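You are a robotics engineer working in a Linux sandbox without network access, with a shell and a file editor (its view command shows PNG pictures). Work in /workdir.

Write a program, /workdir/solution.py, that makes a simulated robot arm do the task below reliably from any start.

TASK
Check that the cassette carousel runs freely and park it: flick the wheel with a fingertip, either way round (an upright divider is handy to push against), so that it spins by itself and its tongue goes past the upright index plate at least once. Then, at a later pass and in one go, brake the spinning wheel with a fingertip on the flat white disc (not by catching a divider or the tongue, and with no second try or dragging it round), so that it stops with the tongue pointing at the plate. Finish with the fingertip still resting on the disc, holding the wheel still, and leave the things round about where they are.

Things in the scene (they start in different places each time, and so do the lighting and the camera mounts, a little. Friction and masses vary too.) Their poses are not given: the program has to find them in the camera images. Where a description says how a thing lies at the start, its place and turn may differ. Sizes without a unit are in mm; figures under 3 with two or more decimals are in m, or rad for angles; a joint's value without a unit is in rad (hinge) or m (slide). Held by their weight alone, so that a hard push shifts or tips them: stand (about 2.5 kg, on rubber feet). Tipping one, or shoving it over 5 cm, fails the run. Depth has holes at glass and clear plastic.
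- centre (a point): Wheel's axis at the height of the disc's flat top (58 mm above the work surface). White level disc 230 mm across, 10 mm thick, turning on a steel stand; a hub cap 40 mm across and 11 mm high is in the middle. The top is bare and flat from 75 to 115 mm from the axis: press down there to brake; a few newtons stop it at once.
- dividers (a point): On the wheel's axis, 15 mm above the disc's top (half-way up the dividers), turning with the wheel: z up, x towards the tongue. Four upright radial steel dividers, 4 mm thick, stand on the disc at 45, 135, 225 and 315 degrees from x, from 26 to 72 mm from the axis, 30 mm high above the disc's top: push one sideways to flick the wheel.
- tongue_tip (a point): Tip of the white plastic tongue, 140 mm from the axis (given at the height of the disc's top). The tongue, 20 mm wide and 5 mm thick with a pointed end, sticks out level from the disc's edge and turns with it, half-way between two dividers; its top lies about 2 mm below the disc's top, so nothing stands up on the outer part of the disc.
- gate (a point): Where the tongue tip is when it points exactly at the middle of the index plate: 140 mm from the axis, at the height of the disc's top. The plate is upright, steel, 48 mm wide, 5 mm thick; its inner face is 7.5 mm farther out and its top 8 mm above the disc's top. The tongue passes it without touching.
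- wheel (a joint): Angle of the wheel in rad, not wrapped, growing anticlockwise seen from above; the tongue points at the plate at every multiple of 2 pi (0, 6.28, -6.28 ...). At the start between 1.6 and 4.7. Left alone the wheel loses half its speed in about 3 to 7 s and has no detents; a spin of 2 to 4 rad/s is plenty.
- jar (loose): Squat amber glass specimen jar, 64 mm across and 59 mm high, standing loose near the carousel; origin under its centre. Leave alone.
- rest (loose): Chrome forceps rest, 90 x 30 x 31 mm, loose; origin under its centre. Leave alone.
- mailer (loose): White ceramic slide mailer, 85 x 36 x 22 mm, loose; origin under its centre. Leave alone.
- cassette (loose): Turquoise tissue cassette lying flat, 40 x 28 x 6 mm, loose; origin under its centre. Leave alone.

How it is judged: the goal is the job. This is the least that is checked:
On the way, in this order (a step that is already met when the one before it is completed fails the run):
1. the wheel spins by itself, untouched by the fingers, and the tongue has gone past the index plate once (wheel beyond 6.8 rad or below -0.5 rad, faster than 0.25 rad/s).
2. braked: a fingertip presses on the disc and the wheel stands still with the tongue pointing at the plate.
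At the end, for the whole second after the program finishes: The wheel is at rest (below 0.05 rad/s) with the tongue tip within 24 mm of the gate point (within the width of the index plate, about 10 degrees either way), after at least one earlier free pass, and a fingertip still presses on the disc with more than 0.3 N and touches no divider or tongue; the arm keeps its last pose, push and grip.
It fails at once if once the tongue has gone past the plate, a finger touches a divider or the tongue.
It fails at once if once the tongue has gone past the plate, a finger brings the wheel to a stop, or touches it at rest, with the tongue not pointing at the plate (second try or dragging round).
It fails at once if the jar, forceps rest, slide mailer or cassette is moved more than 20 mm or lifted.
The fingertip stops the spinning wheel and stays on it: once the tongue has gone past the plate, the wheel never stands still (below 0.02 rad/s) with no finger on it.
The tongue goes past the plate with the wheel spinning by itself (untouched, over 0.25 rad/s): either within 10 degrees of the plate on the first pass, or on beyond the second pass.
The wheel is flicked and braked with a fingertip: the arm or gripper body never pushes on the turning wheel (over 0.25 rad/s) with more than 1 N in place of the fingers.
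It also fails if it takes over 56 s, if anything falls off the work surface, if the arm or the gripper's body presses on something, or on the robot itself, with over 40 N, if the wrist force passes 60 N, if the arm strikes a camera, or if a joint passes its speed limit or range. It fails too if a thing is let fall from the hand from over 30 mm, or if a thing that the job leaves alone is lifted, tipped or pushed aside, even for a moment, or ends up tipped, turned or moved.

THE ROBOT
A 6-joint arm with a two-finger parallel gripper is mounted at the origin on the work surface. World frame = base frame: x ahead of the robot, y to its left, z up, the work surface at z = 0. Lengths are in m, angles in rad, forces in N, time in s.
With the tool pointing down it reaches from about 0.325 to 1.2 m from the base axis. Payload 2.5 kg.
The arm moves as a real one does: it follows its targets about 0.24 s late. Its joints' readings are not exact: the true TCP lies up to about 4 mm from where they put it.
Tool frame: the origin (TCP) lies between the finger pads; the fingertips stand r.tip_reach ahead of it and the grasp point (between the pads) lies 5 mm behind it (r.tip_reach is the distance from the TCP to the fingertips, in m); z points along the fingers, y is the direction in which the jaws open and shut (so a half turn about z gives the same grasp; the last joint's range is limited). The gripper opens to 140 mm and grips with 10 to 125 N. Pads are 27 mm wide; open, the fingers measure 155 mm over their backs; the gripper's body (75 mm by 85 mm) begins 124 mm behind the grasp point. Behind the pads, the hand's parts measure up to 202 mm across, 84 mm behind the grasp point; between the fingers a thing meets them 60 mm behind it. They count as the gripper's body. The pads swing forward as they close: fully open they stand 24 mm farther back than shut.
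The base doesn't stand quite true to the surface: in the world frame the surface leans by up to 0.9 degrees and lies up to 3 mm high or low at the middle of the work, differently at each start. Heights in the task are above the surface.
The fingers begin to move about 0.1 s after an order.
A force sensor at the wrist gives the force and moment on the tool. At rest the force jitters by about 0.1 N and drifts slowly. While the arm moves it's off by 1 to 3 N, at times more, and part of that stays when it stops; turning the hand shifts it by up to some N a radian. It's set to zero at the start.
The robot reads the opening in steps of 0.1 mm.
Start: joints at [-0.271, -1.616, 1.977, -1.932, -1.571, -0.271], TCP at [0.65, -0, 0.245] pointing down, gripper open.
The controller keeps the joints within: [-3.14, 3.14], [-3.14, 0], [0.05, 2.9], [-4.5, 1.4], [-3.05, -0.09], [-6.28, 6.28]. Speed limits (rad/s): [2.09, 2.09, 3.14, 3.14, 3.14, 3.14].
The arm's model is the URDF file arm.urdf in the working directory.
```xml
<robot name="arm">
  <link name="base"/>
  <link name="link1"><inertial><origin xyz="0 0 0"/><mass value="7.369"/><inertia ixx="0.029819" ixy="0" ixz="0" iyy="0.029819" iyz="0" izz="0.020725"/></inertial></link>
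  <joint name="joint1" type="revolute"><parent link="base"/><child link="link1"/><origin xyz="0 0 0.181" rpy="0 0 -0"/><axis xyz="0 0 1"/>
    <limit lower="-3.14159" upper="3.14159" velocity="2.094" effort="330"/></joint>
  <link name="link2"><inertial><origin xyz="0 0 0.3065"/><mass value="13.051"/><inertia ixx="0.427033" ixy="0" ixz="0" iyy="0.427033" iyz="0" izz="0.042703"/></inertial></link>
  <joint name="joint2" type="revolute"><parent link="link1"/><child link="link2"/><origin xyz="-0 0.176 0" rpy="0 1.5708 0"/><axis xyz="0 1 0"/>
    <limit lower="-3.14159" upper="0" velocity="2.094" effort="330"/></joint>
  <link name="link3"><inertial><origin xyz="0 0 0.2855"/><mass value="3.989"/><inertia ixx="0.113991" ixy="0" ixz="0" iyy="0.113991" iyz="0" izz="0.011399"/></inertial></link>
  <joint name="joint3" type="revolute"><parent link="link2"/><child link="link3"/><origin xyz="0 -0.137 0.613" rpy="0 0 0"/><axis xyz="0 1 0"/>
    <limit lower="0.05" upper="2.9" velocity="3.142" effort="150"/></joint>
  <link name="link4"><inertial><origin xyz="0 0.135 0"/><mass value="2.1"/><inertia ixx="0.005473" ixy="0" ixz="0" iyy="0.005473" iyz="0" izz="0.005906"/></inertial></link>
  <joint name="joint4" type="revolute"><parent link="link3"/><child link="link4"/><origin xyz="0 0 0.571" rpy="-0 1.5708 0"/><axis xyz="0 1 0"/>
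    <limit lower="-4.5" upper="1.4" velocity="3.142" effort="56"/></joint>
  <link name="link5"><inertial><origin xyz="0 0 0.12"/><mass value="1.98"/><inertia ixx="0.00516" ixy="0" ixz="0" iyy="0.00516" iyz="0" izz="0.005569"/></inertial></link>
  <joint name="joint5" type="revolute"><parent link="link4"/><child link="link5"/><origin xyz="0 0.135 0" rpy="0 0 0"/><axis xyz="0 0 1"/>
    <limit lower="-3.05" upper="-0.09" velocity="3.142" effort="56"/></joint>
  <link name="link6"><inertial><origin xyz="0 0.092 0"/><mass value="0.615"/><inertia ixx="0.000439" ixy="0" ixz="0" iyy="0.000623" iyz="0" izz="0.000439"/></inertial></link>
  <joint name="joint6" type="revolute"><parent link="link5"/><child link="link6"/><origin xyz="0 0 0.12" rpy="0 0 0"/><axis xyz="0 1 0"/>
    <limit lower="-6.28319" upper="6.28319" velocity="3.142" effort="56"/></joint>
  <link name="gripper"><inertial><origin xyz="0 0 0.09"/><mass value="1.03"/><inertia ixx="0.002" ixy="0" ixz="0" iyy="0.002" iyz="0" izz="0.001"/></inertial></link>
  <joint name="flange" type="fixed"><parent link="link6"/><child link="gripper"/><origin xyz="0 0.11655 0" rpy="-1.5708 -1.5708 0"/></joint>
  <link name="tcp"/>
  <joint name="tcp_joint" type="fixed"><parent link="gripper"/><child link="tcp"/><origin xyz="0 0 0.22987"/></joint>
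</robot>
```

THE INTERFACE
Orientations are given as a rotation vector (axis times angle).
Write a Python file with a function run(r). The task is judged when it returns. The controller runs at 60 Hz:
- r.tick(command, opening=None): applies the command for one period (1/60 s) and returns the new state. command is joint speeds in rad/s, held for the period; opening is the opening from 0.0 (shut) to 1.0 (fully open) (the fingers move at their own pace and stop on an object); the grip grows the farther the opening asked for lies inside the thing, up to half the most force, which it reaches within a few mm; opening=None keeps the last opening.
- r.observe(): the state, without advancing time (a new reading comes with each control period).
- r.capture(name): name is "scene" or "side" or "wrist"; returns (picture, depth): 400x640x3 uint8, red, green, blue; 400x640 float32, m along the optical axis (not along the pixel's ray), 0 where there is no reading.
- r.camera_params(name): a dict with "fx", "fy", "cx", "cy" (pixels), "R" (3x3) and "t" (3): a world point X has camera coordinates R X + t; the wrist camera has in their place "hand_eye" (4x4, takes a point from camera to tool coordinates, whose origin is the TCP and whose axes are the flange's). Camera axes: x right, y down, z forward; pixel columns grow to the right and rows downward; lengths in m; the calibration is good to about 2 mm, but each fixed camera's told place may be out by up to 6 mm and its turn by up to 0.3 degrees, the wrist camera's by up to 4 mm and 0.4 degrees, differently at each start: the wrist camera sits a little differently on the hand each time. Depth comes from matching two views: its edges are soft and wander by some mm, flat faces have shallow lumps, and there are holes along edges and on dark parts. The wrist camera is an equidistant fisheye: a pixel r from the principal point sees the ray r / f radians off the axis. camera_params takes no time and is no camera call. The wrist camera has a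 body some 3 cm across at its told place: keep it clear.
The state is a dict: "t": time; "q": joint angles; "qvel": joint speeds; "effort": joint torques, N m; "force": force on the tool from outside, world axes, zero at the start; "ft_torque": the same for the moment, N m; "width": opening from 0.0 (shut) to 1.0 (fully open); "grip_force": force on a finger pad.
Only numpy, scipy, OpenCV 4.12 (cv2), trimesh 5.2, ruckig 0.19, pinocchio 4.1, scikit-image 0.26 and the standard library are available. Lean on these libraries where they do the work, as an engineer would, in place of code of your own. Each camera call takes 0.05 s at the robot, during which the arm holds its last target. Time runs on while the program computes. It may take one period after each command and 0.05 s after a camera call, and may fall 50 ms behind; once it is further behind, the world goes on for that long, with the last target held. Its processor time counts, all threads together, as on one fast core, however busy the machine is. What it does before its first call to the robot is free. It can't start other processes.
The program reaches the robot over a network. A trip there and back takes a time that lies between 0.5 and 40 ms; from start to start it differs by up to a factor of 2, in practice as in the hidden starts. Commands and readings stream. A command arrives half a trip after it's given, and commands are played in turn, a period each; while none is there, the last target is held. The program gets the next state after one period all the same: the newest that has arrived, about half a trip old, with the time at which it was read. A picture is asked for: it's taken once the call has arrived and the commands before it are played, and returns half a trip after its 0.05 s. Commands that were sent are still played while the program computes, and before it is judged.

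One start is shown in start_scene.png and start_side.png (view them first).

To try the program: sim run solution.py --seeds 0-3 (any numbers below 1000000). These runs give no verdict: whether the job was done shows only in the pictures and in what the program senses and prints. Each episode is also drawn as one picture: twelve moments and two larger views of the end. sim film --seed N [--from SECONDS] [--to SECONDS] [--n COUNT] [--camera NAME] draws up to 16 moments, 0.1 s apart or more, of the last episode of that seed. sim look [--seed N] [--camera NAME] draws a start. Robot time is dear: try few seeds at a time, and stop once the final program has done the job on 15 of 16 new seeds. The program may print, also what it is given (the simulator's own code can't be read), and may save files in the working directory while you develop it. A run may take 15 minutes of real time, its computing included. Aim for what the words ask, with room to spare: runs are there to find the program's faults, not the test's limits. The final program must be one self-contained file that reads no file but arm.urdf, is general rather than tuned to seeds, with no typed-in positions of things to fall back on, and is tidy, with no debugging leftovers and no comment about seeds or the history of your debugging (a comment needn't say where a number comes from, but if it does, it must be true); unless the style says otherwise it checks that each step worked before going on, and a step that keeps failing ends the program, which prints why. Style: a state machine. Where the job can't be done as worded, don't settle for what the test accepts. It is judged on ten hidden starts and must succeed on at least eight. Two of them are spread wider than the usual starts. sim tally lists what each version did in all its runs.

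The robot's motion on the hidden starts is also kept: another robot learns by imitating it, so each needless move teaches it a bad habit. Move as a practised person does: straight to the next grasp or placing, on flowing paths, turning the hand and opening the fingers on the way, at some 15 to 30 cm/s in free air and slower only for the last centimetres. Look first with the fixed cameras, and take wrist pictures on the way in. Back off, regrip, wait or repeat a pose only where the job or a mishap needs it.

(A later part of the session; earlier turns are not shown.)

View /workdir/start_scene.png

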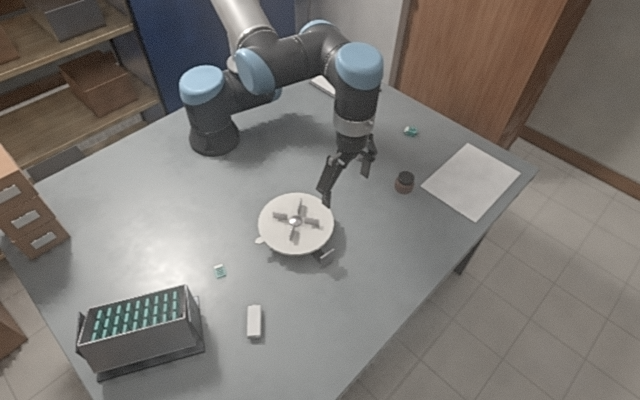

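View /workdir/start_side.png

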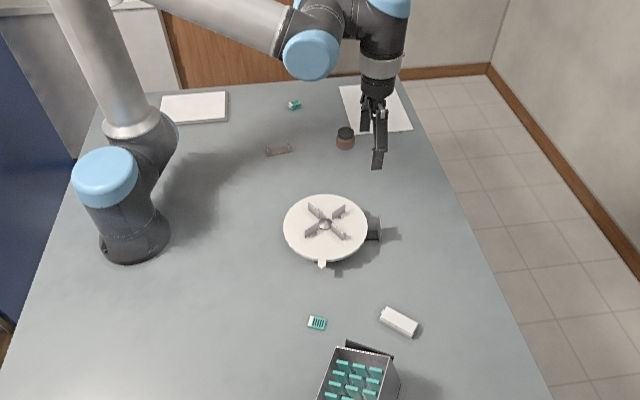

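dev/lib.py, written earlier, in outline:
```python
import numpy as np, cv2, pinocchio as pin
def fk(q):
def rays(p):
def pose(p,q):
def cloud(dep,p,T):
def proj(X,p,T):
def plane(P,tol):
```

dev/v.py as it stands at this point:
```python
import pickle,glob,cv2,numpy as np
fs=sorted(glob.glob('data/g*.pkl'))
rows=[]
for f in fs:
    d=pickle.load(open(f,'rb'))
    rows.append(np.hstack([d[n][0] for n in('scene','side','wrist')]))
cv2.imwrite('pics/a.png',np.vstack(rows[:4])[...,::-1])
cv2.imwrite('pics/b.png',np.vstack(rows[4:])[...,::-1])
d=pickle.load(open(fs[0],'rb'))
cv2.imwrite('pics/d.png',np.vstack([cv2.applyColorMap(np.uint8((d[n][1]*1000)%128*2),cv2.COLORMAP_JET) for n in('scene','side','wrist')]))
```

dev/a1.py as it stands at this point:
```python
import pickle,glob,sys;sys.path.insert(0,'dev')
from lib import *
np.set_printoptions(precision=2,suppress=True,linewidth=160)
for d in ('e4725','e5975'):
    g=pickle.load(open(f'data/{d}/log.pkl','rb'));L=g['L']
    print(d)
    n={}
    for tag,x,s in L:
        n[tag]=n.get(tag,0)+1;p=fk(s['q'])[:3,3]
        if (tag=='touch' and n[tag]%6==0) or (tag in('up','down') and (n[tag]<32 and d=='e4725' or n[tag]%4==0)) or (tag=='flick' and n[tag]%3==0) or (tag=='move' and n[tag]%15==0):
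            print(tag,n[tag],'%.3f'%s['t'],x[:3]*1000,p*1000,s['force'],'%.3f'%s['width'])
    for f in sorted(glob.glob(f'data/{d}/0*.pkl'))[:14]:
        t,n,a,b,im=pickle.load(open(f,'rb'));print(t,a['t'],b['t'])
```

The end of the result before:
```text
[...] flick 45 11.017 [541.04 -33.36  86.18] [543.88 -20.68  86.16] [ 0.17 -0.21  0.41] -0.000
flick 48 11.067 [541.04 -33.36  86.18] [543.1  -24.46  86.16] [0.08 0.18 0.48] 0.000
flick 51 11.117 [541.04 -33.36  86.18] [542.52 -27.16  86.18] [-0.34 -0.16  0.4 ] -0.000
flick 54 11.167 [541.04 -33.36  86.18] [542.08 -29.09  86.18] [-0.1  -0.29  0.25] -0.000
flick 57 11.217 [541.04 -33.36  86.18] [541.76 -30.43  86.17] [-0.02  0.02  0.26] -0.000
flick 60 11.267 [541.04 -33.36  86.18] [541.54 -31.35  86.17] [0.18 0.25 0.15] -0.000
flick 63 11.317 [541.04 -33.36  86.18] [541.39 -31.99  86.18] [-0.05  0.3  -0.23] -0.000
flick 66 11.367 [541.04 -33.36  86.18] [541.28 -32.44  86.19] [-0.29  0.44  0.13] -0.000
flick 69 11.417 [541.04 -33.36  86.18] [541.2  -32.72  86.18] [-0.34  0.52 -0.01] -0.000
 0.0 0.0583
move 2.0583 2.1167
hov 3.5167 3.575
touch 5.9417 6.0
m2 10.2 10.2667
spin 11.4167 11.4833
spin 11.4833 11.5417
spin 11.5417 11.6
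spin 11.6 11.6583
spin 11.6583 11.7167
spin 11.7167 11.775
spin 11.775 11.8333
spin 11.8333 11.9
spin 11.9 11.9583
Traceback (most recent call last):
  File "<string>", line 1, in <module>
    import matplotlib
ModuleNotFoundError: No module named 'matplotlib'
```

```bash
cd /workdir; cat > dev/a2.py <<'E'
import pickle,glob,sys;sys.path.insert(0,'dev')
from lib import *
from scipy.optimize import least_squares
from scipy.signal import lsim
rows=[];pol=[]
for d in ('e4725','e5975'):
    g=pickle.load(open(f'data/{d}/log.pkl','rb'));L=g['L'];p=g['p'];c=g['c'];xy=g['xy']
    # lag model
    S=[(x,s) for tag,x,s in L if tag=='flick'];pre=[(x,s) for tag,x,s in L if tag=='m2'][-1]
    t=np.array([s['t'] for x,s in S]);X=np.array([x[:3] for x,s in S]);Y=np.array([fk(s['q'])[:3,3] for x,s in S])
    def f(a):
        tt=np.arange(0,1.3,.002);u=np.interp(tt,np.r_[0,(np.arange(len(S))+1)/60],np.r_[0,X[:,1]-pre[0][1]])
        y=lsim(([1],np.polymul([a[0],1],[a[1],1])),u,tt)[1]
        return (np.interp((np.arange(len(S))+1)/60-a[2],tt,y)-(Y[:,1]-pre[0][1]))*1e3
    o=least_squares(f,[.14,.06,.04]);print(o.x,abs(o.fun).max())
    row=[]
    for i in (5,9,13,17,21,25,29):
        tag,n,a,b,(im,dep)=pickle.load(open(f'data/{d}/{i:03d}.pkl','rb'));dep=dep/2e4
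        T=pose(p,a['q']);C=cloud(dep,p,T);h=C[...,2]-C[...,:2]@c[:2]-c[2]-.058
        if i in(5,13,21):row.append(im[...,::-1]);row.append(cv2.applyColorMap(np.uint8(((h+.06)*2500).clip(0,255)*(dep>0)),cv2.COLORMAP_JET))
    rows+= [np.hstack(row[::2]),np.hstack(row[1::2])]
cv2.imwrite('pics/a.png',np.vstack(rows))
E
python dev/a2.py
```

View /workdir/pics/a.png

```text
[0.12530517 0.07936718 0.04577827] 0.13970064893950412
[0.12838764 0.07015295 0.04259662] 0.10698305178567015
```

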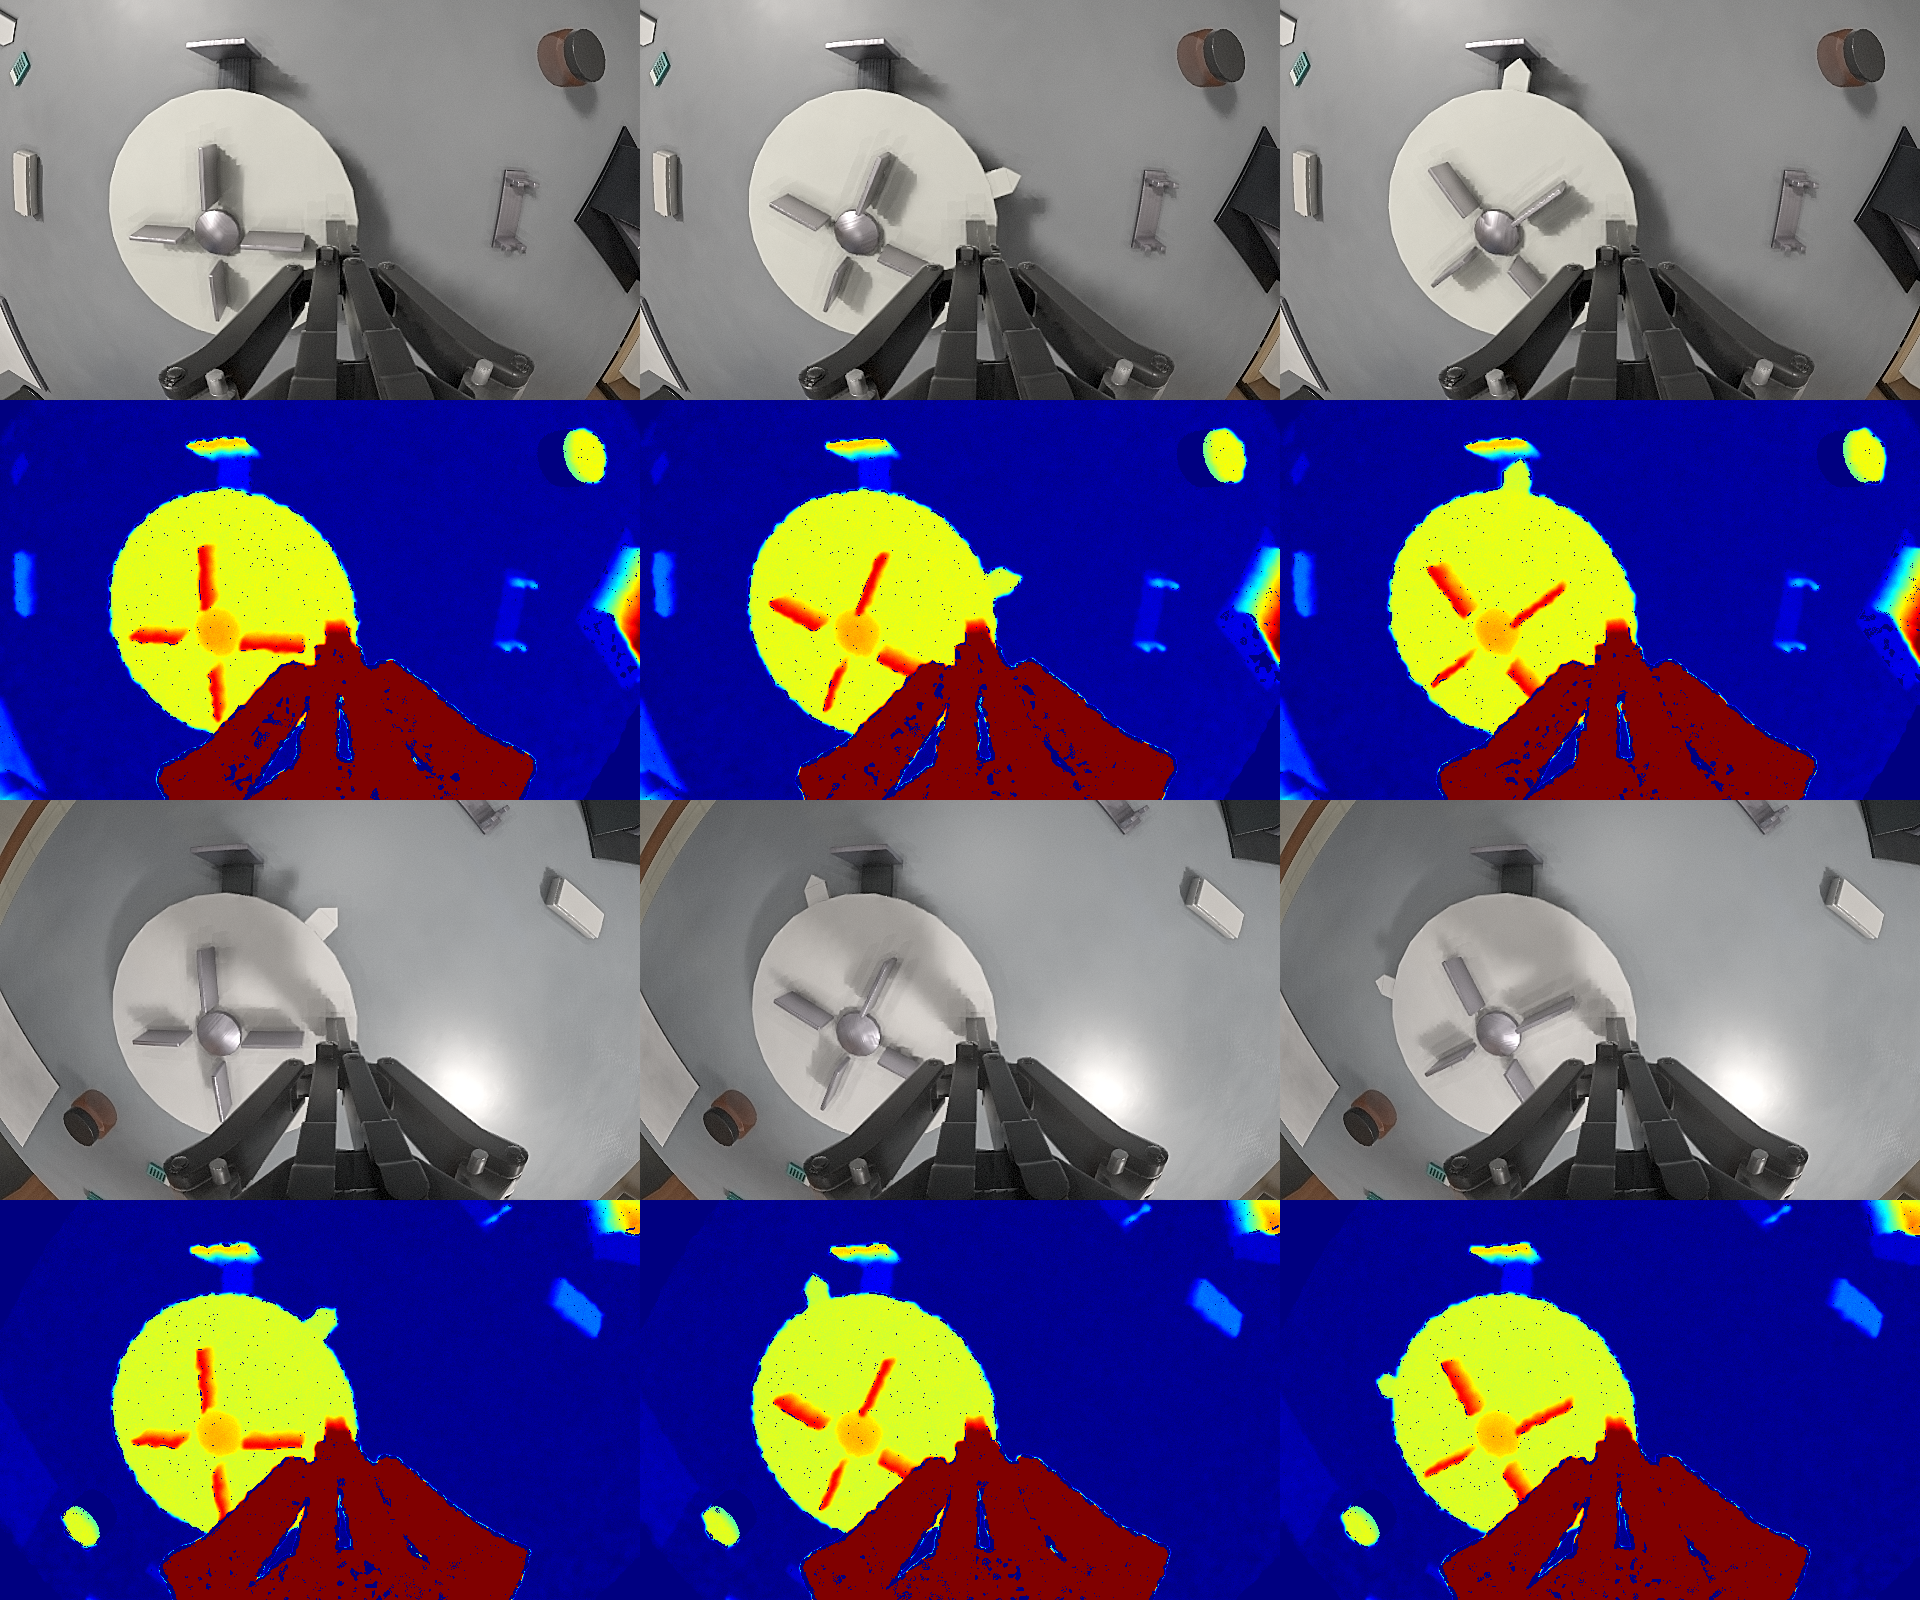

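```bash
cd /workdir; cat > solution.py <<'E'
"""Flick the cassette carousel, let it run past the index plate, and brake it at a later pass.

States: LOOK -> APPROACH -> TOUCH -> FLICK -> WATCH -> BRAKE -> HOLD -> CHECK.

The shut fingers land lightly on the disc behind a divider, which gives the disc's height, sweep
the divider round and run out to a spot just above the bare rim. From there the wrist camera
follows the wheel; a friction model fitted to its angle tells when to press down.
"""
from dataclasses import dataclass
from pathlib import Path

import cv2
import numpy as np
import pinocchio as pin
from scipy.interpolate import BPoly
from scipy.ndimage import gaussian_filter1d, uniform_filter1d
from scipy.optimize import brentq, least_squares

TURN = 2 * np.pi
QUARTER = np.pi / 2

# The carousel (m, rad).
DISC_HEIGHT = 0.058
DISC_RADIUS = 0.115
TONGUE_WIDTH = 0.020
PLATE_RADIUS = 0.150
PLATE_WIDTH = 0.048
PARK_TOLERANCE = 0.17

# The robot. The arm follows its target like a dead time and two first-order lags (s).
PERIOD = 1 / 60
CAPTURE_TIME = 0.05
DEAD_TIME = 0.036
LAGS = (0.127, 0.075)
JOINT_SPEED = 0.8 * np.array([2.09, 2.09, 3.14, 3.14, 3.14, 3.14])
STIFFNESS = 11e3            # N/m, of the arm pressing down

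# The moves. Heights are those of the fingertips over the disc.
TRAVEL_SPEED = 0.20
YAW_SPEED = 1.0
ENTRY_HEIGHT, ENTRY_SPEED = 0.060, 0.14
FEEL_HEIGHT, FEEL_SPEED = 0.007, 0.012
TOUCH_FORCE = 1.5
FLICK_HEIGHT, FLICK_SPEED = 0.010, 0.18
LANDING = np.array([0.054, -0.032])     # along the pushed divider, and ahead of it
RELEASE = np.array([0.056, 0.008])
BRAKE_RADIUS, BRAKE_BEARING = 0.098, 0.70   # bearing from where the divider stood
HOVER_HEIGHT = 0.005
PRESS_DEPTH, PRESS_TIME = 0.0008, 0.30
HOLD_FORCE = 5.0

# The timing of the stop.
BRAKE_DELAY = 0.02          # s, by which the wheel in effect runs on after the first touch
FAST_PASS = 2.0             # rad/s; a faster pass is let go if a usable one follows
SLOW_PASS = 0.7             # rad/s, the least predicted speed of a pass worth waiting for
DEADLINE = 45.0


class Failure(Exception):
    """A step did not work and the job cannot go on."""


def wrap(angle, period=TURN):
    return (angle + period / 2) % period - period / 2


def unit(angle):
    return np.stack([np.cos(angle), np.sin(angle)], axis=-1)


# ---------------------------------------------------------------------------------------- robot

class Arm:
    """Moves the downward-pointing hand, fingers shut, in fingertip coordinates (x, y, z, yaw)."""

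    def __init__(self, robot):
        self.model = pin.buildModelFromUrdf(str(Path(__file__).with_name("arm.urdf")))
        self.data = self.model.createData()
        self.frame = self.model.getFrameId("tcp")
        self.robot = robot
        self.state = robot.observe()
        self.q_target = np.array(self.state["q"])

    def tool_pose(self, q):
        pin.framesForwardKinematics(self.model, self.data, np.asarray(q))
        return self.data.oMf[self.frame].homogeneous.copy()

    def tip(self):
        """The measured fingertip coordinates."""
        pose = self.tool_pose(self.state["q"])
        point = pose[:3, 3] + self.robot.tip_reach * pose[:3, 2]
        return np.append(point, np.arctan2(pose[1, 0], pose[0, 0]))

    def command(self, tip):
        """Sends the target for one period."""
        c, s = unit(tip[3])
        turn = np.array([[c, s, 0], [s, -c, 0], [0, 0, -1]])
        place = tip[:3] + [0, 0, self.robot.tip_reach]
        q = self.q_target.copy()
        for _ in range(3):
            pose = self.tool_pose(q)
            error = np.r_[place - pose[:3, 3], pin.log3(turn @ pose[:3, :3].T)]
            jacobian = pin.computeFrameJacobian(self.model, self.data, q, self.frame,
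                                                pin.LOCAL_WORLD_ALIGNED)
            q += np.linalg.solve(jacobian, error)
        speed = (q - self.q_target) / PERIOD
        speed /= max(1.0, np.max(np.abs(speed) / JOINT_SPEED))
        self.q_target += speed * PERIOD
        self.state = self.robot.tick(speed, 0.0)

    def follow(self, *knots):
        """Runs through knots (time, tip, velocity), leading the target to cancel the arm's lags.

        A generator that yields after each period, so that the caller can watch the force.
        """
        path = BPoly.from_derivatives([t for t, _, _ in knots],
                                      [[x, v, np.zeros(4)] for _, x, v in knots])
        end = knots[-1][0]
        times = np.minimum(np.arange(1, np.ceil(end / PERIOD - 1e-6) + 1) * PERIOD, end)
        for target in path(times) + sum(LAGS) * path(times, 1) + np.prod(LAGS) * path(times, 2):
            self.command(target)
            yield

    def force_up(self):
        return self.state["force"][2]


@dataclass
class Shot:
    """A picture with its depth, the camera's pose in the world and the time it was taken."""
    grey: np.ndarray
    depth: np.ndarray
    camera: "Camera"
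    pose: np.ndarray
    time: float

    def points(self, step=1):
        depth = self.depth[::step, ::step]
        seen = depth > 0
        local = self.camera.rays[::step, ::step][seen] * depth[seen, None]
        return local @ self.pose[:3, :3].T + self.pose[:3, 3]

    def sample(self, image, points):
        """The image's values where a grid of world points appears, and the points' own depths."""
        local = (points - self.pose[:3, 3]) @ self.pose[:3, :3]
        pixels = self.camera.project(local).astype(np.float32)
        return cv2.remap(image, pixels, None, cv2.INTER_NEAREST), local[..., 2]

    def excess_height(self, points):
        """How far the surface seen towards each world point lies above it (NaN: no reading)."""
        depth, own = self.sample(self.depth, points)
        return np.where(depth > 0, (1 - depth / own) * (self.pose[2, 3] - points[..., 2]), np.nan)


class Camera:
    def __init__(self, name, params):
        self.name = name
        self.params = params
        self.on_wrist = "hand_eye" in params
        self.focal = np.array([params["fx"], params["fy"]])
        self.principal = np.array([params["cx"], params["cy"]])
        xy = (np.dstack(np.meshgrid(np.arange(640), np.arange(400))) - self.principal) / self.focal
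        if self.on_wrist:
            angle = np.linalg.norm(xy, axis=2, keepdims=True) + 1e-9
            xy *= np.tan(angle) / angle
        self.rays = np.dstack([xy, np.ones(xy.shape[:2])]).astype(np.float32)

    def project(self, local):
        if self.on_wrist:
            off_axis = np.hypot(local[..., 0], local[..., 1]) + 1e-9
            scale = np.arctan2(off_axis, local[..., 2]) / off_axis
        else:
            scale = 1 / local[..., 2]
        return local[..., :2] * scale[..., None] * self.focal + self.principal

    def shoot(self, arm):
        before = arm.robot.observe()
        picture, depth = arm.robot.capture(self.name)
        after = arm.state = arm.robot.observe()
        time = after["t"] - CAPTURE_TIME
        if self.on_wrist:
            share = np.clip((time - before["t"]) / (after["t"] - before["t"]), 0, 1)
            q = (1 - share) * before["q"] + share * after["q"]
            pose = arm.tool_pose(q) @ self.params["hand_eye"]
        else:
            pose = np.eye(4)
            pose[:3, :3] = np.transpose(self.params["R"])
            pose[:3, 3] = -pose[:3, :3] @ self.params["t"]
        return Shot(cv2.cvtColor(picture, cv2.COLOR_RGB2GRAY), depth, self, pose, time)


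# ----------------------------------------------------------------------------------- perception

BEARINGS = np.arange(720) * TURN / 720


@dataclass
class Disc:
    """The disc's top as one camera sees it: the centre, and the plane z = a x + b y + c."""
    centre: np.ndarray
    plane: np.ndarray

    def level(self, xy):
        return xy @ self.plane[:2] + self.plane[2]

    def grid(self, radii, height=0.0):
        """World points at each of BEARINGS (rows) and radii (columns)."""
        xy = self.centre + unit(BEARINGS)[:, None] * radii[None, :, None]
        return np.dstack([xy, self.level(xy) + height])

    def polar(self, points):
        """Radius, bearing and height over the disc of world points."""
        x, y = (points[:, :2] - self.centre).T
        return np.hypot(x, y), np.arctan2(y, x), points[:, 2] - self.level(points[:, :2])


def fit_plane(points, tolerances):
    terms = np.c_[points[:, :2], np.ones(len(points))]
    keep = np.ones(len(points), bool)
    for tolerance in tolerances:
        plane = np.linalg.lstsq(terms[keep], points[keep, 2], rcond=None)[0]
        keep = np.abs(terms @ plane - points[:, 2]) < tolerance
    return plane


def disc_plane(points):
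    """The work surface's plane, raised to the height of the disc."""
    low = points[(np.abs(points[:, 2]) < 0.025) & (np.hypot(points[:, 0], points[:, 1]) < 1.2)]
    if len(low) < 200:
        raise Failure("the work surface is not in view")
    return fit_plane(low[::len(low) // 3000 + 1], (0.010, 0.005, 0.004, 0.004)) + [0, 0, DISC_HEIGHT]


def search_disc(clouds, planes):
    """The centre of the disc-sized round patch at the disc's height, from several views."""
    cell, corner, shape = 0.005, np.array([0.0, -1.0]), (260, 400)
    covered = np.zeros(shape, bool)
    for points, plane in zip(clouds, planes):
        near = np.abs(points[:, 2] - points[:, :2] @ plane[:2] - plane[2]) < 0.008
        covered |= np.histogram2d(*points[near, :2].T, bins=shape,
                                  range=np.c_[corner, corner + cell * np.array(shape)])[0] > 0
    radius = np.hypot(*np.mgrid[-30:31, -30:31]) * cell
    inside = radius < DISC_RADIUS
    kernel = (inside * 1.0 - ((radius > DISC_RADIUS + 2 * cell) & (radius < 0.15))) / inside.sum()
    score = cv2.filter2D(covered.astype(np.float32), -1, kernel.astype(np.float32))
    if score.max() < 0.4:
        raise Failure("the carousel is not in view")
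    return corner + cell * (np.array(np.unravel_index(score.argmax(), shape)) + 0.5)


def fit_centre(shot, disc):
    """Fits the centre to the disc's rim in the depth; keeps it if too little rim shows."""
    radii = np.arange(0.097, 0.1335, 0.001)
    height = shot.excess_height(disc.grid(radii)[::4])
    top, beyond = np.abs(height) < 0.012, height < -0.012
    clear = (top[:, :4].sum(1) >= 3) & (beyond[:, -4:].sum(1) >= 3) & ~(height > 0.02).any(1)
    if clear.mean() < 0.3:
        return disc
    rim = radii[0] + 0.001 * (top.sum(1) + 0.5 * np.isnan(height).sum(1) - 0.5)
    edge = unit(BEARINGS[::4][clear]) * rim[clear, None]
    fit = least_squares(lambda p: np.linalg.norm(edge - p[:2], axis=1) - p[2],
                        [0, 0, DISC_RADIUS], loss="cauchy", f_scale=0.0015)
    return Disc(disc.centre + fit.x[:2], disc.plane)


def measure_disc(shot, points, centre):
    """Centre and plane of the disc in a close wrist picture."""
    disc = fit_centre(shot, Disc(centre, disc_plane(points)))
    radius, _, height = disc.polar(points)
    bare = (radius > 0.078) & (radius < 0.106) & (np.abs(height) < 0.005)
    if bare.sum() < 300:
        raise Failure("the wrist camera does not see the disc where it was found")
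    return Disc(disc.centre, disc.plane + [0, 0, np.median(height[bare])])


def divider_vote(disc, points):
    """A complex number: its angle is four times the dividers' bearing, its size the agreement."""
    radius, bearing, height = disc.polar(points)
    on = (radius > 0.034) & (radius < 0.070) & (height > 0.010) & (height < 0.034)
    return np.sum(np.exp(4j * bearing[on])) / (on.sum() + 20)


def plate_profile(disc, points):
    """For each of BEARINGS, the share of a plate's width over which something stands there."""
    radius, bearing, height = disc.polar(points)
    on = (np.abs(radius - PLATE_RADIUS) < 0.009) & (height > -0.022) & (height < 0.014)
    counts = np.bincount((bearing[on] % TURN / TURN * 180).astype(int) % 180, minlength=180)
    width = round(PLATE_WIDTH / PLATE_RADIUS / TURN * len(BEARINGS))
    return uniform_filter1d(np.repeat(counts > 1, 4).astype(float), width, mode="wrap")


def plate_bearing(disc, points, guess):
    """The bearing of the middle of the plate's upper part in a wrist picture, or None."""
    radius, bearing, height = disc.polar(points)
    across = radius * np.sin(bearing - guess)
    on = ((np.abs(radius * np.cos(bearing - guess) - PLATE_RADIUS) < 0.007)
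          & (np.abs(across) < 0.045) & (height > 0.002) & (height < 0.014))
    if on.sum() < 20:
        return None
    left, right = np.percentile(across[on], [3, 97])
    if abs(right - left - 0.94 * PLATE_WIDTH) > 0.008:
        return None
    return guess + (left + right) / 2 / PLATE_RADIUS


def tongue_profile(values):
    """For each of BEARINGS, how far a tongue-wide strip of a ring stands out from both sides."""
    width = round(TONGUE_WIDTH / 0.124 / TURN * len(BEARINGS)) | 1
    strip = uniform_filter1d(values.mean(axis=1), width, mode="wrap")
    return strip - np.maximum(np.roll(strip, width), np.roll(strip, -width))


def tongue_by_brightness(shot, disc):
    """A profile of bright tongue-like strips; it serves the far cameras, whose depth is soft."""
    ring = disc.grid(np.linspace(0.122, 0.130, 5), -0.002)
    grey = shot.sample(shot.grey, ring)[0].astype(float)
    hidden = (shot.excess_height(ring) > 0.03).any(axis=1)
    return np.clip(tongue_profile(grey), 0, 40) / 40 * ~hidden


def tongue_by_depth(shot, disc):
    """The tongue's bearing in a close wrist picture, or None when it is not in plain view."""
    height = shot.excess_height(disc.grid(np.linspace(0.120, 0.128, 5), -0.002))
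    raised = np.where(np.isnan(height), 0.5, height > -0.02)
    profile = tongue_profile(raised)
    profile[uniform_filter1d((height > 0.015).mean(axis=1), 41, mode="wrap") > 0.01] = 0
    peak = profile.argmax()
    if profile[peak] < 0.6:
        return None
    offsets = np.arange(-16, 17)
    weights = raised.mean(axis=1)[(peak + offsets) % len(BEARINGS)]
    return BEARINGS[peak] + BEARINGS[1] * np.average(offsets, weights=weights)
E
cat > dev/a3.py <<'E'
import pickle,glob,sys,time;sys.path.insert(0,'dev');sys.path.insert(0,'.')
import lib
from solution import *
np.set_printoptions(precision=4,suppress=True,linewidth=160)
def mk(cam,im,dep,q,t=0): return Shot(cv2.cvtColor(im,cv2.COLOR_RGB2GRAY),dep.astype('f4'),cam,lib.pose(cam.params,q),t)
deg=np.degrees
if __name__=='__main__':
  for f in sorted(glob.glob('data/g*.pkl')):
    d=pickle.load(open(f,'rb'));S=[mk(Camera(n,d[n+'_p']),*d[n],d['s']['q']) for n in('scene','side','wrist')]
    t0=time.process_time();C=[s.points(2 if s.camera.on_wrist else 1) for s in S];PL=[disc_plane(c) for c in C];c0=search_disc(C,PL);print(f,c0,time.process_time()-t0)
    for s,c,pl in zip(S,C,PL):
        D=fit_centre(s,Disc(c0,pl));v=divider_vote(D,c);pp=plate_profile(D,c);tb=tongue_by_brightness(s,D);pg=BEARINGS[gaussian_filter1d(pp,8,mode='wrap').argmax()]
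        pb=plate_bearing(D,c,pg);td=tongue_by_depth(s,D)
        print('  ',s.camera.name,D.centre,'div %.1f %.2f'%(deg(np.angle(v))/4,abs(v)),'plate %.1f %.2f'%(deg(pg),pp.max()),pb and round(deg(pb),1),'tongue %.1f %.2f'%(deg(BEARINGS[tb.argmax()]),tb.max()),td and round(deg(td),1))
  for d in ('e4725','e5975'):
    g=pickle.load(open(f'data/{d}/log.pkl','rb'));cam=Camera('wrist',g['p']);R=[]
    for f in sorted(glob.glob(f'data/{d}/0*.pkl')):
        tag,n,a,b,(im,dep)=pickle.load(open(f,'rb'));s=mk(cam,im,dep/2e4,a['q'],b['t']-.05)
        t0=time.process_time()
        P=s.points(2);D=measure_disc(s,P,g['xy']);v=divider_vote(D,P);td=tongue_by_depth(s,D);pb=plate_bearing(D,P,.03 if d=='e4725' else -.68)
        tip=lib.fk(a['q'])[:3,3]
        if len(R)<25:print(tag,'%.3f'%s.time,D.centre,'lev %.2f'%(D.level(tip[:2])*1e3+14),'div %.1f %.2f'%(deg(np.angle(v))/4,abs(v)),td and round(deg(wrap(td-np.angle(v)/4-np.pi/4,QUARTER)),1),pb and round(deg(pb),1),'%.3f'%(time.process_time()-t0))
        if tag=='spin':R.append((s.time,np.angle(v),td or np.nan))
    R=np.array(R);t=R[:,0]-R[0,0];th=np.unwrap(R[:,1])/4
    f=lambda p,t:p[0]+(p[1]+p[3]/p[2])*(1-np.exp(-p[2]*t))/p[2]-p[3]/p[2]*t
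    o=least_squares(lambda p:f(p,t)-th,[0,2,.2,0]);print(o.x,t[-1],deg(o.fun).round(1))
    print(deg(wrap(R[:,2]-f(o.x,t)-np.pi/4,QUARTER)).round(1))
E
OMP_NUM_THREADS=1 OPENBLAS_NUM_THREADS=1 python dev/a3.py
```

```text
data/g0_38801.pkl [ 0.6025 -0.1175] 0.07737731600000008
   scene [ 0.6045 -0.1218] div -2.7 0.71 plate 289.5 1.00 None tongue 127.0 1.00 127.7
   side [ 0.6083 -0.123 ] div -6.1 0.76 plate 292.5 0.97 None tongue 127.5 0.70 129.2
   wrist [ 0.6043 -0.1216] div -3.9 0.85 plate 290.5 0.97 291.4 tongue 129.0 1.00 130.1
data/g1_40196.pkl [0.5775 0.0575] 0.07034821700000005
   scene [0.5824 0.054 ] div 45.0 0.53 plate 164.0 0.32 None tongue 170.5 1.00 None
   side [0.5812 0.0516] div 37.1 0.61 plate 21.5 0.43 None tongue 166.0 1.00 172.9
   wrist [0.5797 0.0568] div 37.9 0.87 plate 25.5 1.00 None tongue 172.0 1.00 172.3
data/g2_38488.pkl [ 0.4775 -0.0025] 0.06913286200000002
   scene [ 0.4775 -0.0049] div -21.4 0.54 plate 4.5 0.97 None tongue 110.0 1.00 None
   side [ 0.4759 -0.0081] div -26.0 0.70 plate 6.5 0.97 None tongue 107.5 1.00 None
   wrist [ 0.4767 -0.0048] div -23.2 0.84 plate 2.5 0.97 None tongue 110.0 1.00 111.4
data/g3_38788.pkl [ 0.6225 -0.0575] 0.06651681799999998
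   scene [ 0.6229 -0.0617] div 31.3 0.77 plate 289.5 1.00 None tongue 165.5 0.75 165.7
   side [ 0.6198 -0.0615] div 32.8 0.71 plate 292.5 0.97 None tongue 163.0 1.00 168.5
   wrist [ 0.6256 -0.0593] div 32.8 0.86 plate 290.5 1.00 291.4 tongue 166.5 1.00 168.1
data/g4_38411.pkl [0.5925 0.0475] 0.06676667000000003
   scene [0.5937 0.0408] div 30.4 0.68 plate 318.5 0.76 None tongue 68.5 0.07 None
   side [0.5926 0.0431] div 25.2 0.75 plate 321.5 0.86 None tongue 157.0 1.00 158.5
   wrist [0.598  0.0454] div 25.1 0.88 plate 319.5 1.00 None tongue 160.0 1.00 160.2
data/g5_39772.pkl [0.4725 0.0425] 0.06248960799999992
   scene [0.4726 0.0359] div 22.5 0.57 plate 340.0 0.32 None tongue 77.5 0.89 None
   side [0.467  0.0353] div 32.1 0.74 plate 78.5 0.11 None tongue 77.0 1.00 79.3
   wrist [0.4747 0.0437] div 33.4 0.84 plate 335.5 1.00 335.9 tongue 32.0 0.12 None
data/g6_39953.pkl [ 0.5625 -0.0025] 0.06468372600000016
   scene [ 0.5638 -0.0037] div 28.6 0.62 plate 342.5 0.97 None tongue 244.5 1.00 248.8
   side [ 0.5579 -0.004 ] div 20.1 0.68 plate 0.0 0.00 None tongue 245.0 1.00 248.0
   wrist [ 0.5621 -0.0003] div 23.8 0.87 plate 339.5 1.00 None tongue 246.0 1.00 248.2
data/g7_39915.pkl [ 0.5175 -0.0575] 0.06432280599999984
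   scene [ 0.5173 -0.0587] div 44.3 0.68 plate 304.5 0.97 None tongue 95.5 0.86 None
   side [ 0.511  -0.0613] div -43.7 0.77 plate 309.5 1.00 None tongue 87.0 1.00 91.6
   wrist [ 0.5201 -0.0617] div -44.5 0.86 plate 304.5 1.00 None tongue 89.0 1.00 92.0
 0.008 [ 0.4772 -0.005 ] lev 73.67 div -22.9 0.85 -0.3 2.5 0.020
move 2.142 [ 0.4752 -0.0039] lev 71.74 div -23.1 0.92 -1.4 2.8 0.021
hov 3.608 [ 0.4754 -0.004 ] lev 71.96 div -23.5 0.90 -0.5 2.5 0.022
touch 6.425 [ 0.4751 -0.0042] lev 71.99 div -23.3 0.89 -0.5 2.6 0.021
m2 10.692 [ 0.4766 -0.0041] lev 70.61 div -36.2 0.86 1.7 None 0.021
spin 11.908 [ 0.4756 -0.0039] lev 71.24 div 3.1 0.91 None 2.3 0.021
spin 11.975 [ 0.4758 -0.0042] lev 71.26 div 12.1 0.90 None 2.8 0.022
spin 12.042 [ 0.4759 -0.0041] lev 71.26 div 20.9 0.90 None 2.8 0.024
spin 12.100 [ 0.4756 -0.0043] lev 71.28 div 28.3 0.91 None 2.8 0.021
spin 12.167 [ 0.476  -0.0037] lev 71.31 div 36.5 0.91 None 2.6 0.021
spin 12.233 [ 0.4757 -0.004 ] lev 71.32 div -44.9 0.89 None 2.4 0.022
spin 12.300 [ 0.4758 -0.0039] lev 71.26 div -37.0 0.90 0.2 2.3 0.021
spin 12.367 [ 0.4756 -0.0043] lev 71.24 div -29.0 0.90 0.4 2.7 0.020
spin 12.433 [ 0.4758 -0.0041] lev 71.31 div -21.0 0.90 0.5 2.8 0.021
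spin 12.500 [ 0.4758 -0.0045] lev 71.30 div -12.7 0.92 0.0 2.6 0.021
spin 12.567 [ 0.4756 -0.0041] lev 71.26 div -5.1 0.92 0.1 2.7 0.020
spin 12.633 [ 0.4758 -0.0041] lev 71.28 div 2.4 0.91 0.4 2.2 0.022
spin 12.700 [ 0.4756 -0.0042] lev 71.26 div 10.5 0.93 0.2 2.6 0.020
spin 12.767 [ 0.4758 -0.0038] lev 71.20 div 18.2 0.91 -0.4 2.6 0.020
spin 12.833 [ 0.4756 -0.0042] lev 71.26 div 26.0 0.91 -0.3 2.7 0.020
spin 12.900 [ 0.4757 -0.004 ] lev 71.26 div 33.1 0.91 -0.1 2.4 0.021
spin 12.967 [ 0.4758 -0.0043] lev 71.27 div 40.7 0.91 -0.5 2.4 0.022
spin 13.033 [ 0.4759 -0.0041] lev 71.26 div -42.4 0.90 -0.2 2.6 0.021
spin 13.100 [ 0.4759 -0.0042] lev 71.27 div -35.2 0.90 0.0 2.3 0.020
spin 13.158 [ 0.4762 -0.0041] lev 71.30 div -28.1 0.90 -0.3 2.5 0.021
spin 13.225 [ 0.4756 -0.0043] lev 71.26 div -21.9 0.91 -0.1 2.6 0.021
spin 13.292 [ 0.4757 -0.0041] lev 71.25 div -15.0 0.92 -0.5 2.3 0.021
spin 13.358 [ 0.4757 -0.0038] lev 71.28 div -8.3 0.92 -0.4 2.6 0.022
spin 13.425 [ 0.476 -0.004] lev 71.28 div -1.5 0.92 -0.5 2.5 0.023
spin 13.492 [ 0.4757 -0.004 ] lev 71.27 div 4.9 0.91 -0.1 2.3 0.021
[0.0573 2.2937 0.1489 0.0488] 12.1667 [ 0.2 -0.1 -0.2 -0.2 -0.  -0.3  0.1  0.2  0.2 -0.1  0.2  0.5  0.1 -0.  -0.3  0.1 -0.3  0.1  0.2 -0.8  0.   0.1  0.2  0.2  0.5 -0.1  0.1 -0.3 -0.  -0.1  0.2
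 -0.1  0.1  0.2 -0.2 -0.7  0.1  0.   0.3  0.2 -0.3  0.1 -0.1  0.2  0.1 -0.3 -0.2 -0.1  0.2  0.   0.1  0.   0.3  0.1 -0.3 -0.2 -0.1 -0.2 -0.   0.3 -0.2  0.4
  0.1 -0.   0.  -0.  -0.   0.1 -0.2  0. ]
[ nan  nan  nan  nan  nan  nan  0.1  0.2  0.3  0.1 -0.1 -0.1  0.1 -0.4 -0.  -0.1 -0.2 -0.3 -0.1  0.5 -0.1 -0.7 -0.6 -0.7 -0.6 -0.1 -0.5 -0.2  0.1 -0.1 -0.6
 -0.2 -0.1  0.2  nan  nan  nan  nan  nan  nan  nan  0.1  0.2 -0.3 -0.2  0.  -0.4 -0.3 -0.3 -0.5 -0.4 -0.5 -0.1 -0.1 -0.3 -0.2 -0.2 -0.1 -0.3 -0.4 -0.3  0.1
  0.  -0.3 -0.2 -0.3  0.  -0.1  0.  -0.2]
 0.008 [0.5979 0.0458] lev 73.67 div 24.9 0.88 0.6 None 0.022
move 2.067 [0.5969 0.045 ] lev 74.21 div 25.0 0.91 None -39.6 0.021
hov 3.525 [0.5972 0.0452] lev 74.23 div 25.2 0.89 None -39.9 0.020
touch 5.950 [0.5969 0.0453] lev 74.07 div 26.0 0.88 None -40.1 0.020
m2 10.217 [0.5971 0.0457] lev 74.31 div 6.1 0.90 None None 0.019
spin 11.433 [0.5967 0.0451] lev 74.38 div -36.0 0.92 -0.0 -39.4 0.020
spin 11.492 [0.5964 0.0448] lev 74.40 div -28.6 0.89 0.5 -39.9 0.020
spin 11.550 [0.596  0.0447] lev 74.39 div -20.8 0.89 -0.0 -39.6 0.020
spin 11.608 [0.5964 0.0448] lev 74.38 div -12.2 0.88 -0.1 -39.4 0.019
spin 11.667 [0.5964 0.0448] lev 74.40 div -4.8 0.89 0.1 -39.5 0.019
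spin 11.725 [0.5968 0.0448] lev 74.38 div 2.2 0.88 0.1 -39.9 0.020
spin 11.783 [0.5964 0.0446] lev 74.37 div 9.9 0.89 -0.2 -39.8 0.019
spin 11.850 [0.5966 0.0448] lev 74.41 div 17.1 0.89 -0.4 -39.7 0.020
spin 11.908 [0.5966 0.0448] lev 74.41 div 23.8 0.91 0.2 -39.7 0.020
spin 11.967 [0.5961 0.0449] lev 74.40 div 31.2 0.91 -0.8 -39.7 0.019
spin 12.025 [0.5964 0.0446] lev 74.43 div 38.0 0.92 -0.5 -39.6 0.019
spin 12.083 [0.5961 0.0448] lev 74.40 div 44.6 0.91 -0.0 -39.5 0.020
spin 12.142 [0.5965 0.0447] lev 74.41 div -37.7 0.91 0.1 -39.8 0.021
spin 12.200 [0.5964 0.0449] lev 74.39 div -30.9 0.92 -0.5 -39.4 0.020
spin 12.258 [0.5965 0.0447] lev 74.41 div -24.7 0.91 0.2 -39.7 0.020
spin 12.317 [0.5968 0.0446] lev 74.42 div -18.0 0.88 0.8 -39.9 0.020
spin 12.383 [0.5962 0.0449] lev 74.39 div -11.3 0.90 -0.4 -39.6 0.020
spin 12.442 [0.5963 0.0449] lev 74.39 div -5.0 0.87 0.1 -39.6 0.020
spin 12.500 [0.5964 0.0448] lev 74.40 div 1.4 0.88 0.0 -39.5 0.020
spin 12.558 [0.5961 0.0449] lev 74.40 div 7.8 0.89 -0.7 -39.0 0.020
spin 12.617 [0.5967 0.0447] lev 74.40 div 15.1 0.89 -0.9 -39.6 0.020
spin 12.675 [0.5965 0.0448] lev 74.39 div 21.0 0.91 -0.9 -39.7 0.021
spin 12.733 [0.5963 0.0447] lev 74.45 div 26.8 0.92 0.0 -39.7 0.020
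spin 12.792 [0.5963 0.0452] lev 74.43 div 32.9 0.91 -0.4 -39.9 0.021
spin 12.858 [0.5962 0.0449] lev 74.42 div 39.0 0.91 -0.2 -39.8 0.026
[-0.62    2.2987  0.1621  0.0543] 11.833400000000001 [ 0.4  0.8  0.5 -0.6 -0.6 -0.4 -0.8  0.2  0.6  0.2  0.2  0.5 -0.5 -0.6 -0.1 -0.3  0.4  0.5  0.5  0.3 -0.8 -0.6 -0.4 -0.5  0.1  0.1  0.4  0.6  0.7 -0.6 -0.5
 -0.3  0.1  0.3  0.5  0.4  0.5 -0.5 -0.2  0.  -0.3  0.1  0.3 -0.  -0.1 -0.2  0.1  0.2 -0.   0.4  0.1 -0.1  0.1 -0.1 -0.3 -0.2 -0.5 -0.1  0.2  0.2 -0.1  0.
  0.1 -0.1  0.  -0.1 -0.   0.2  0.2 -0.2]
[-0.5 -0.2 -0.5  0.5  0.7  0.4  0.6 -0.6 -0.4 -0.9 -0.7 -0.6  0.6  0.   0.3  1.1 -0.8 -0.4 -0.4 -1.  -0.  -0.3  0.4  0.1 -0.4 -1.  -0.4 -0.6 -1.   0.3  nan
  nan  nan  nan  nan  nan  nan  0.3 -0.1  0.1 -0.  -0.2 -0.4 -0.4 -0.7 -0.3 -0.3 -0.1 -0.2 -0.4 -0.4 -0.7 -0.8 -0.4 -0.5  0.2 -0.2  0.4 -0.7 -0.6 -0.5 -0.7
 -0.2  nan  nan  nan  nan  nan  nan  nan]
```

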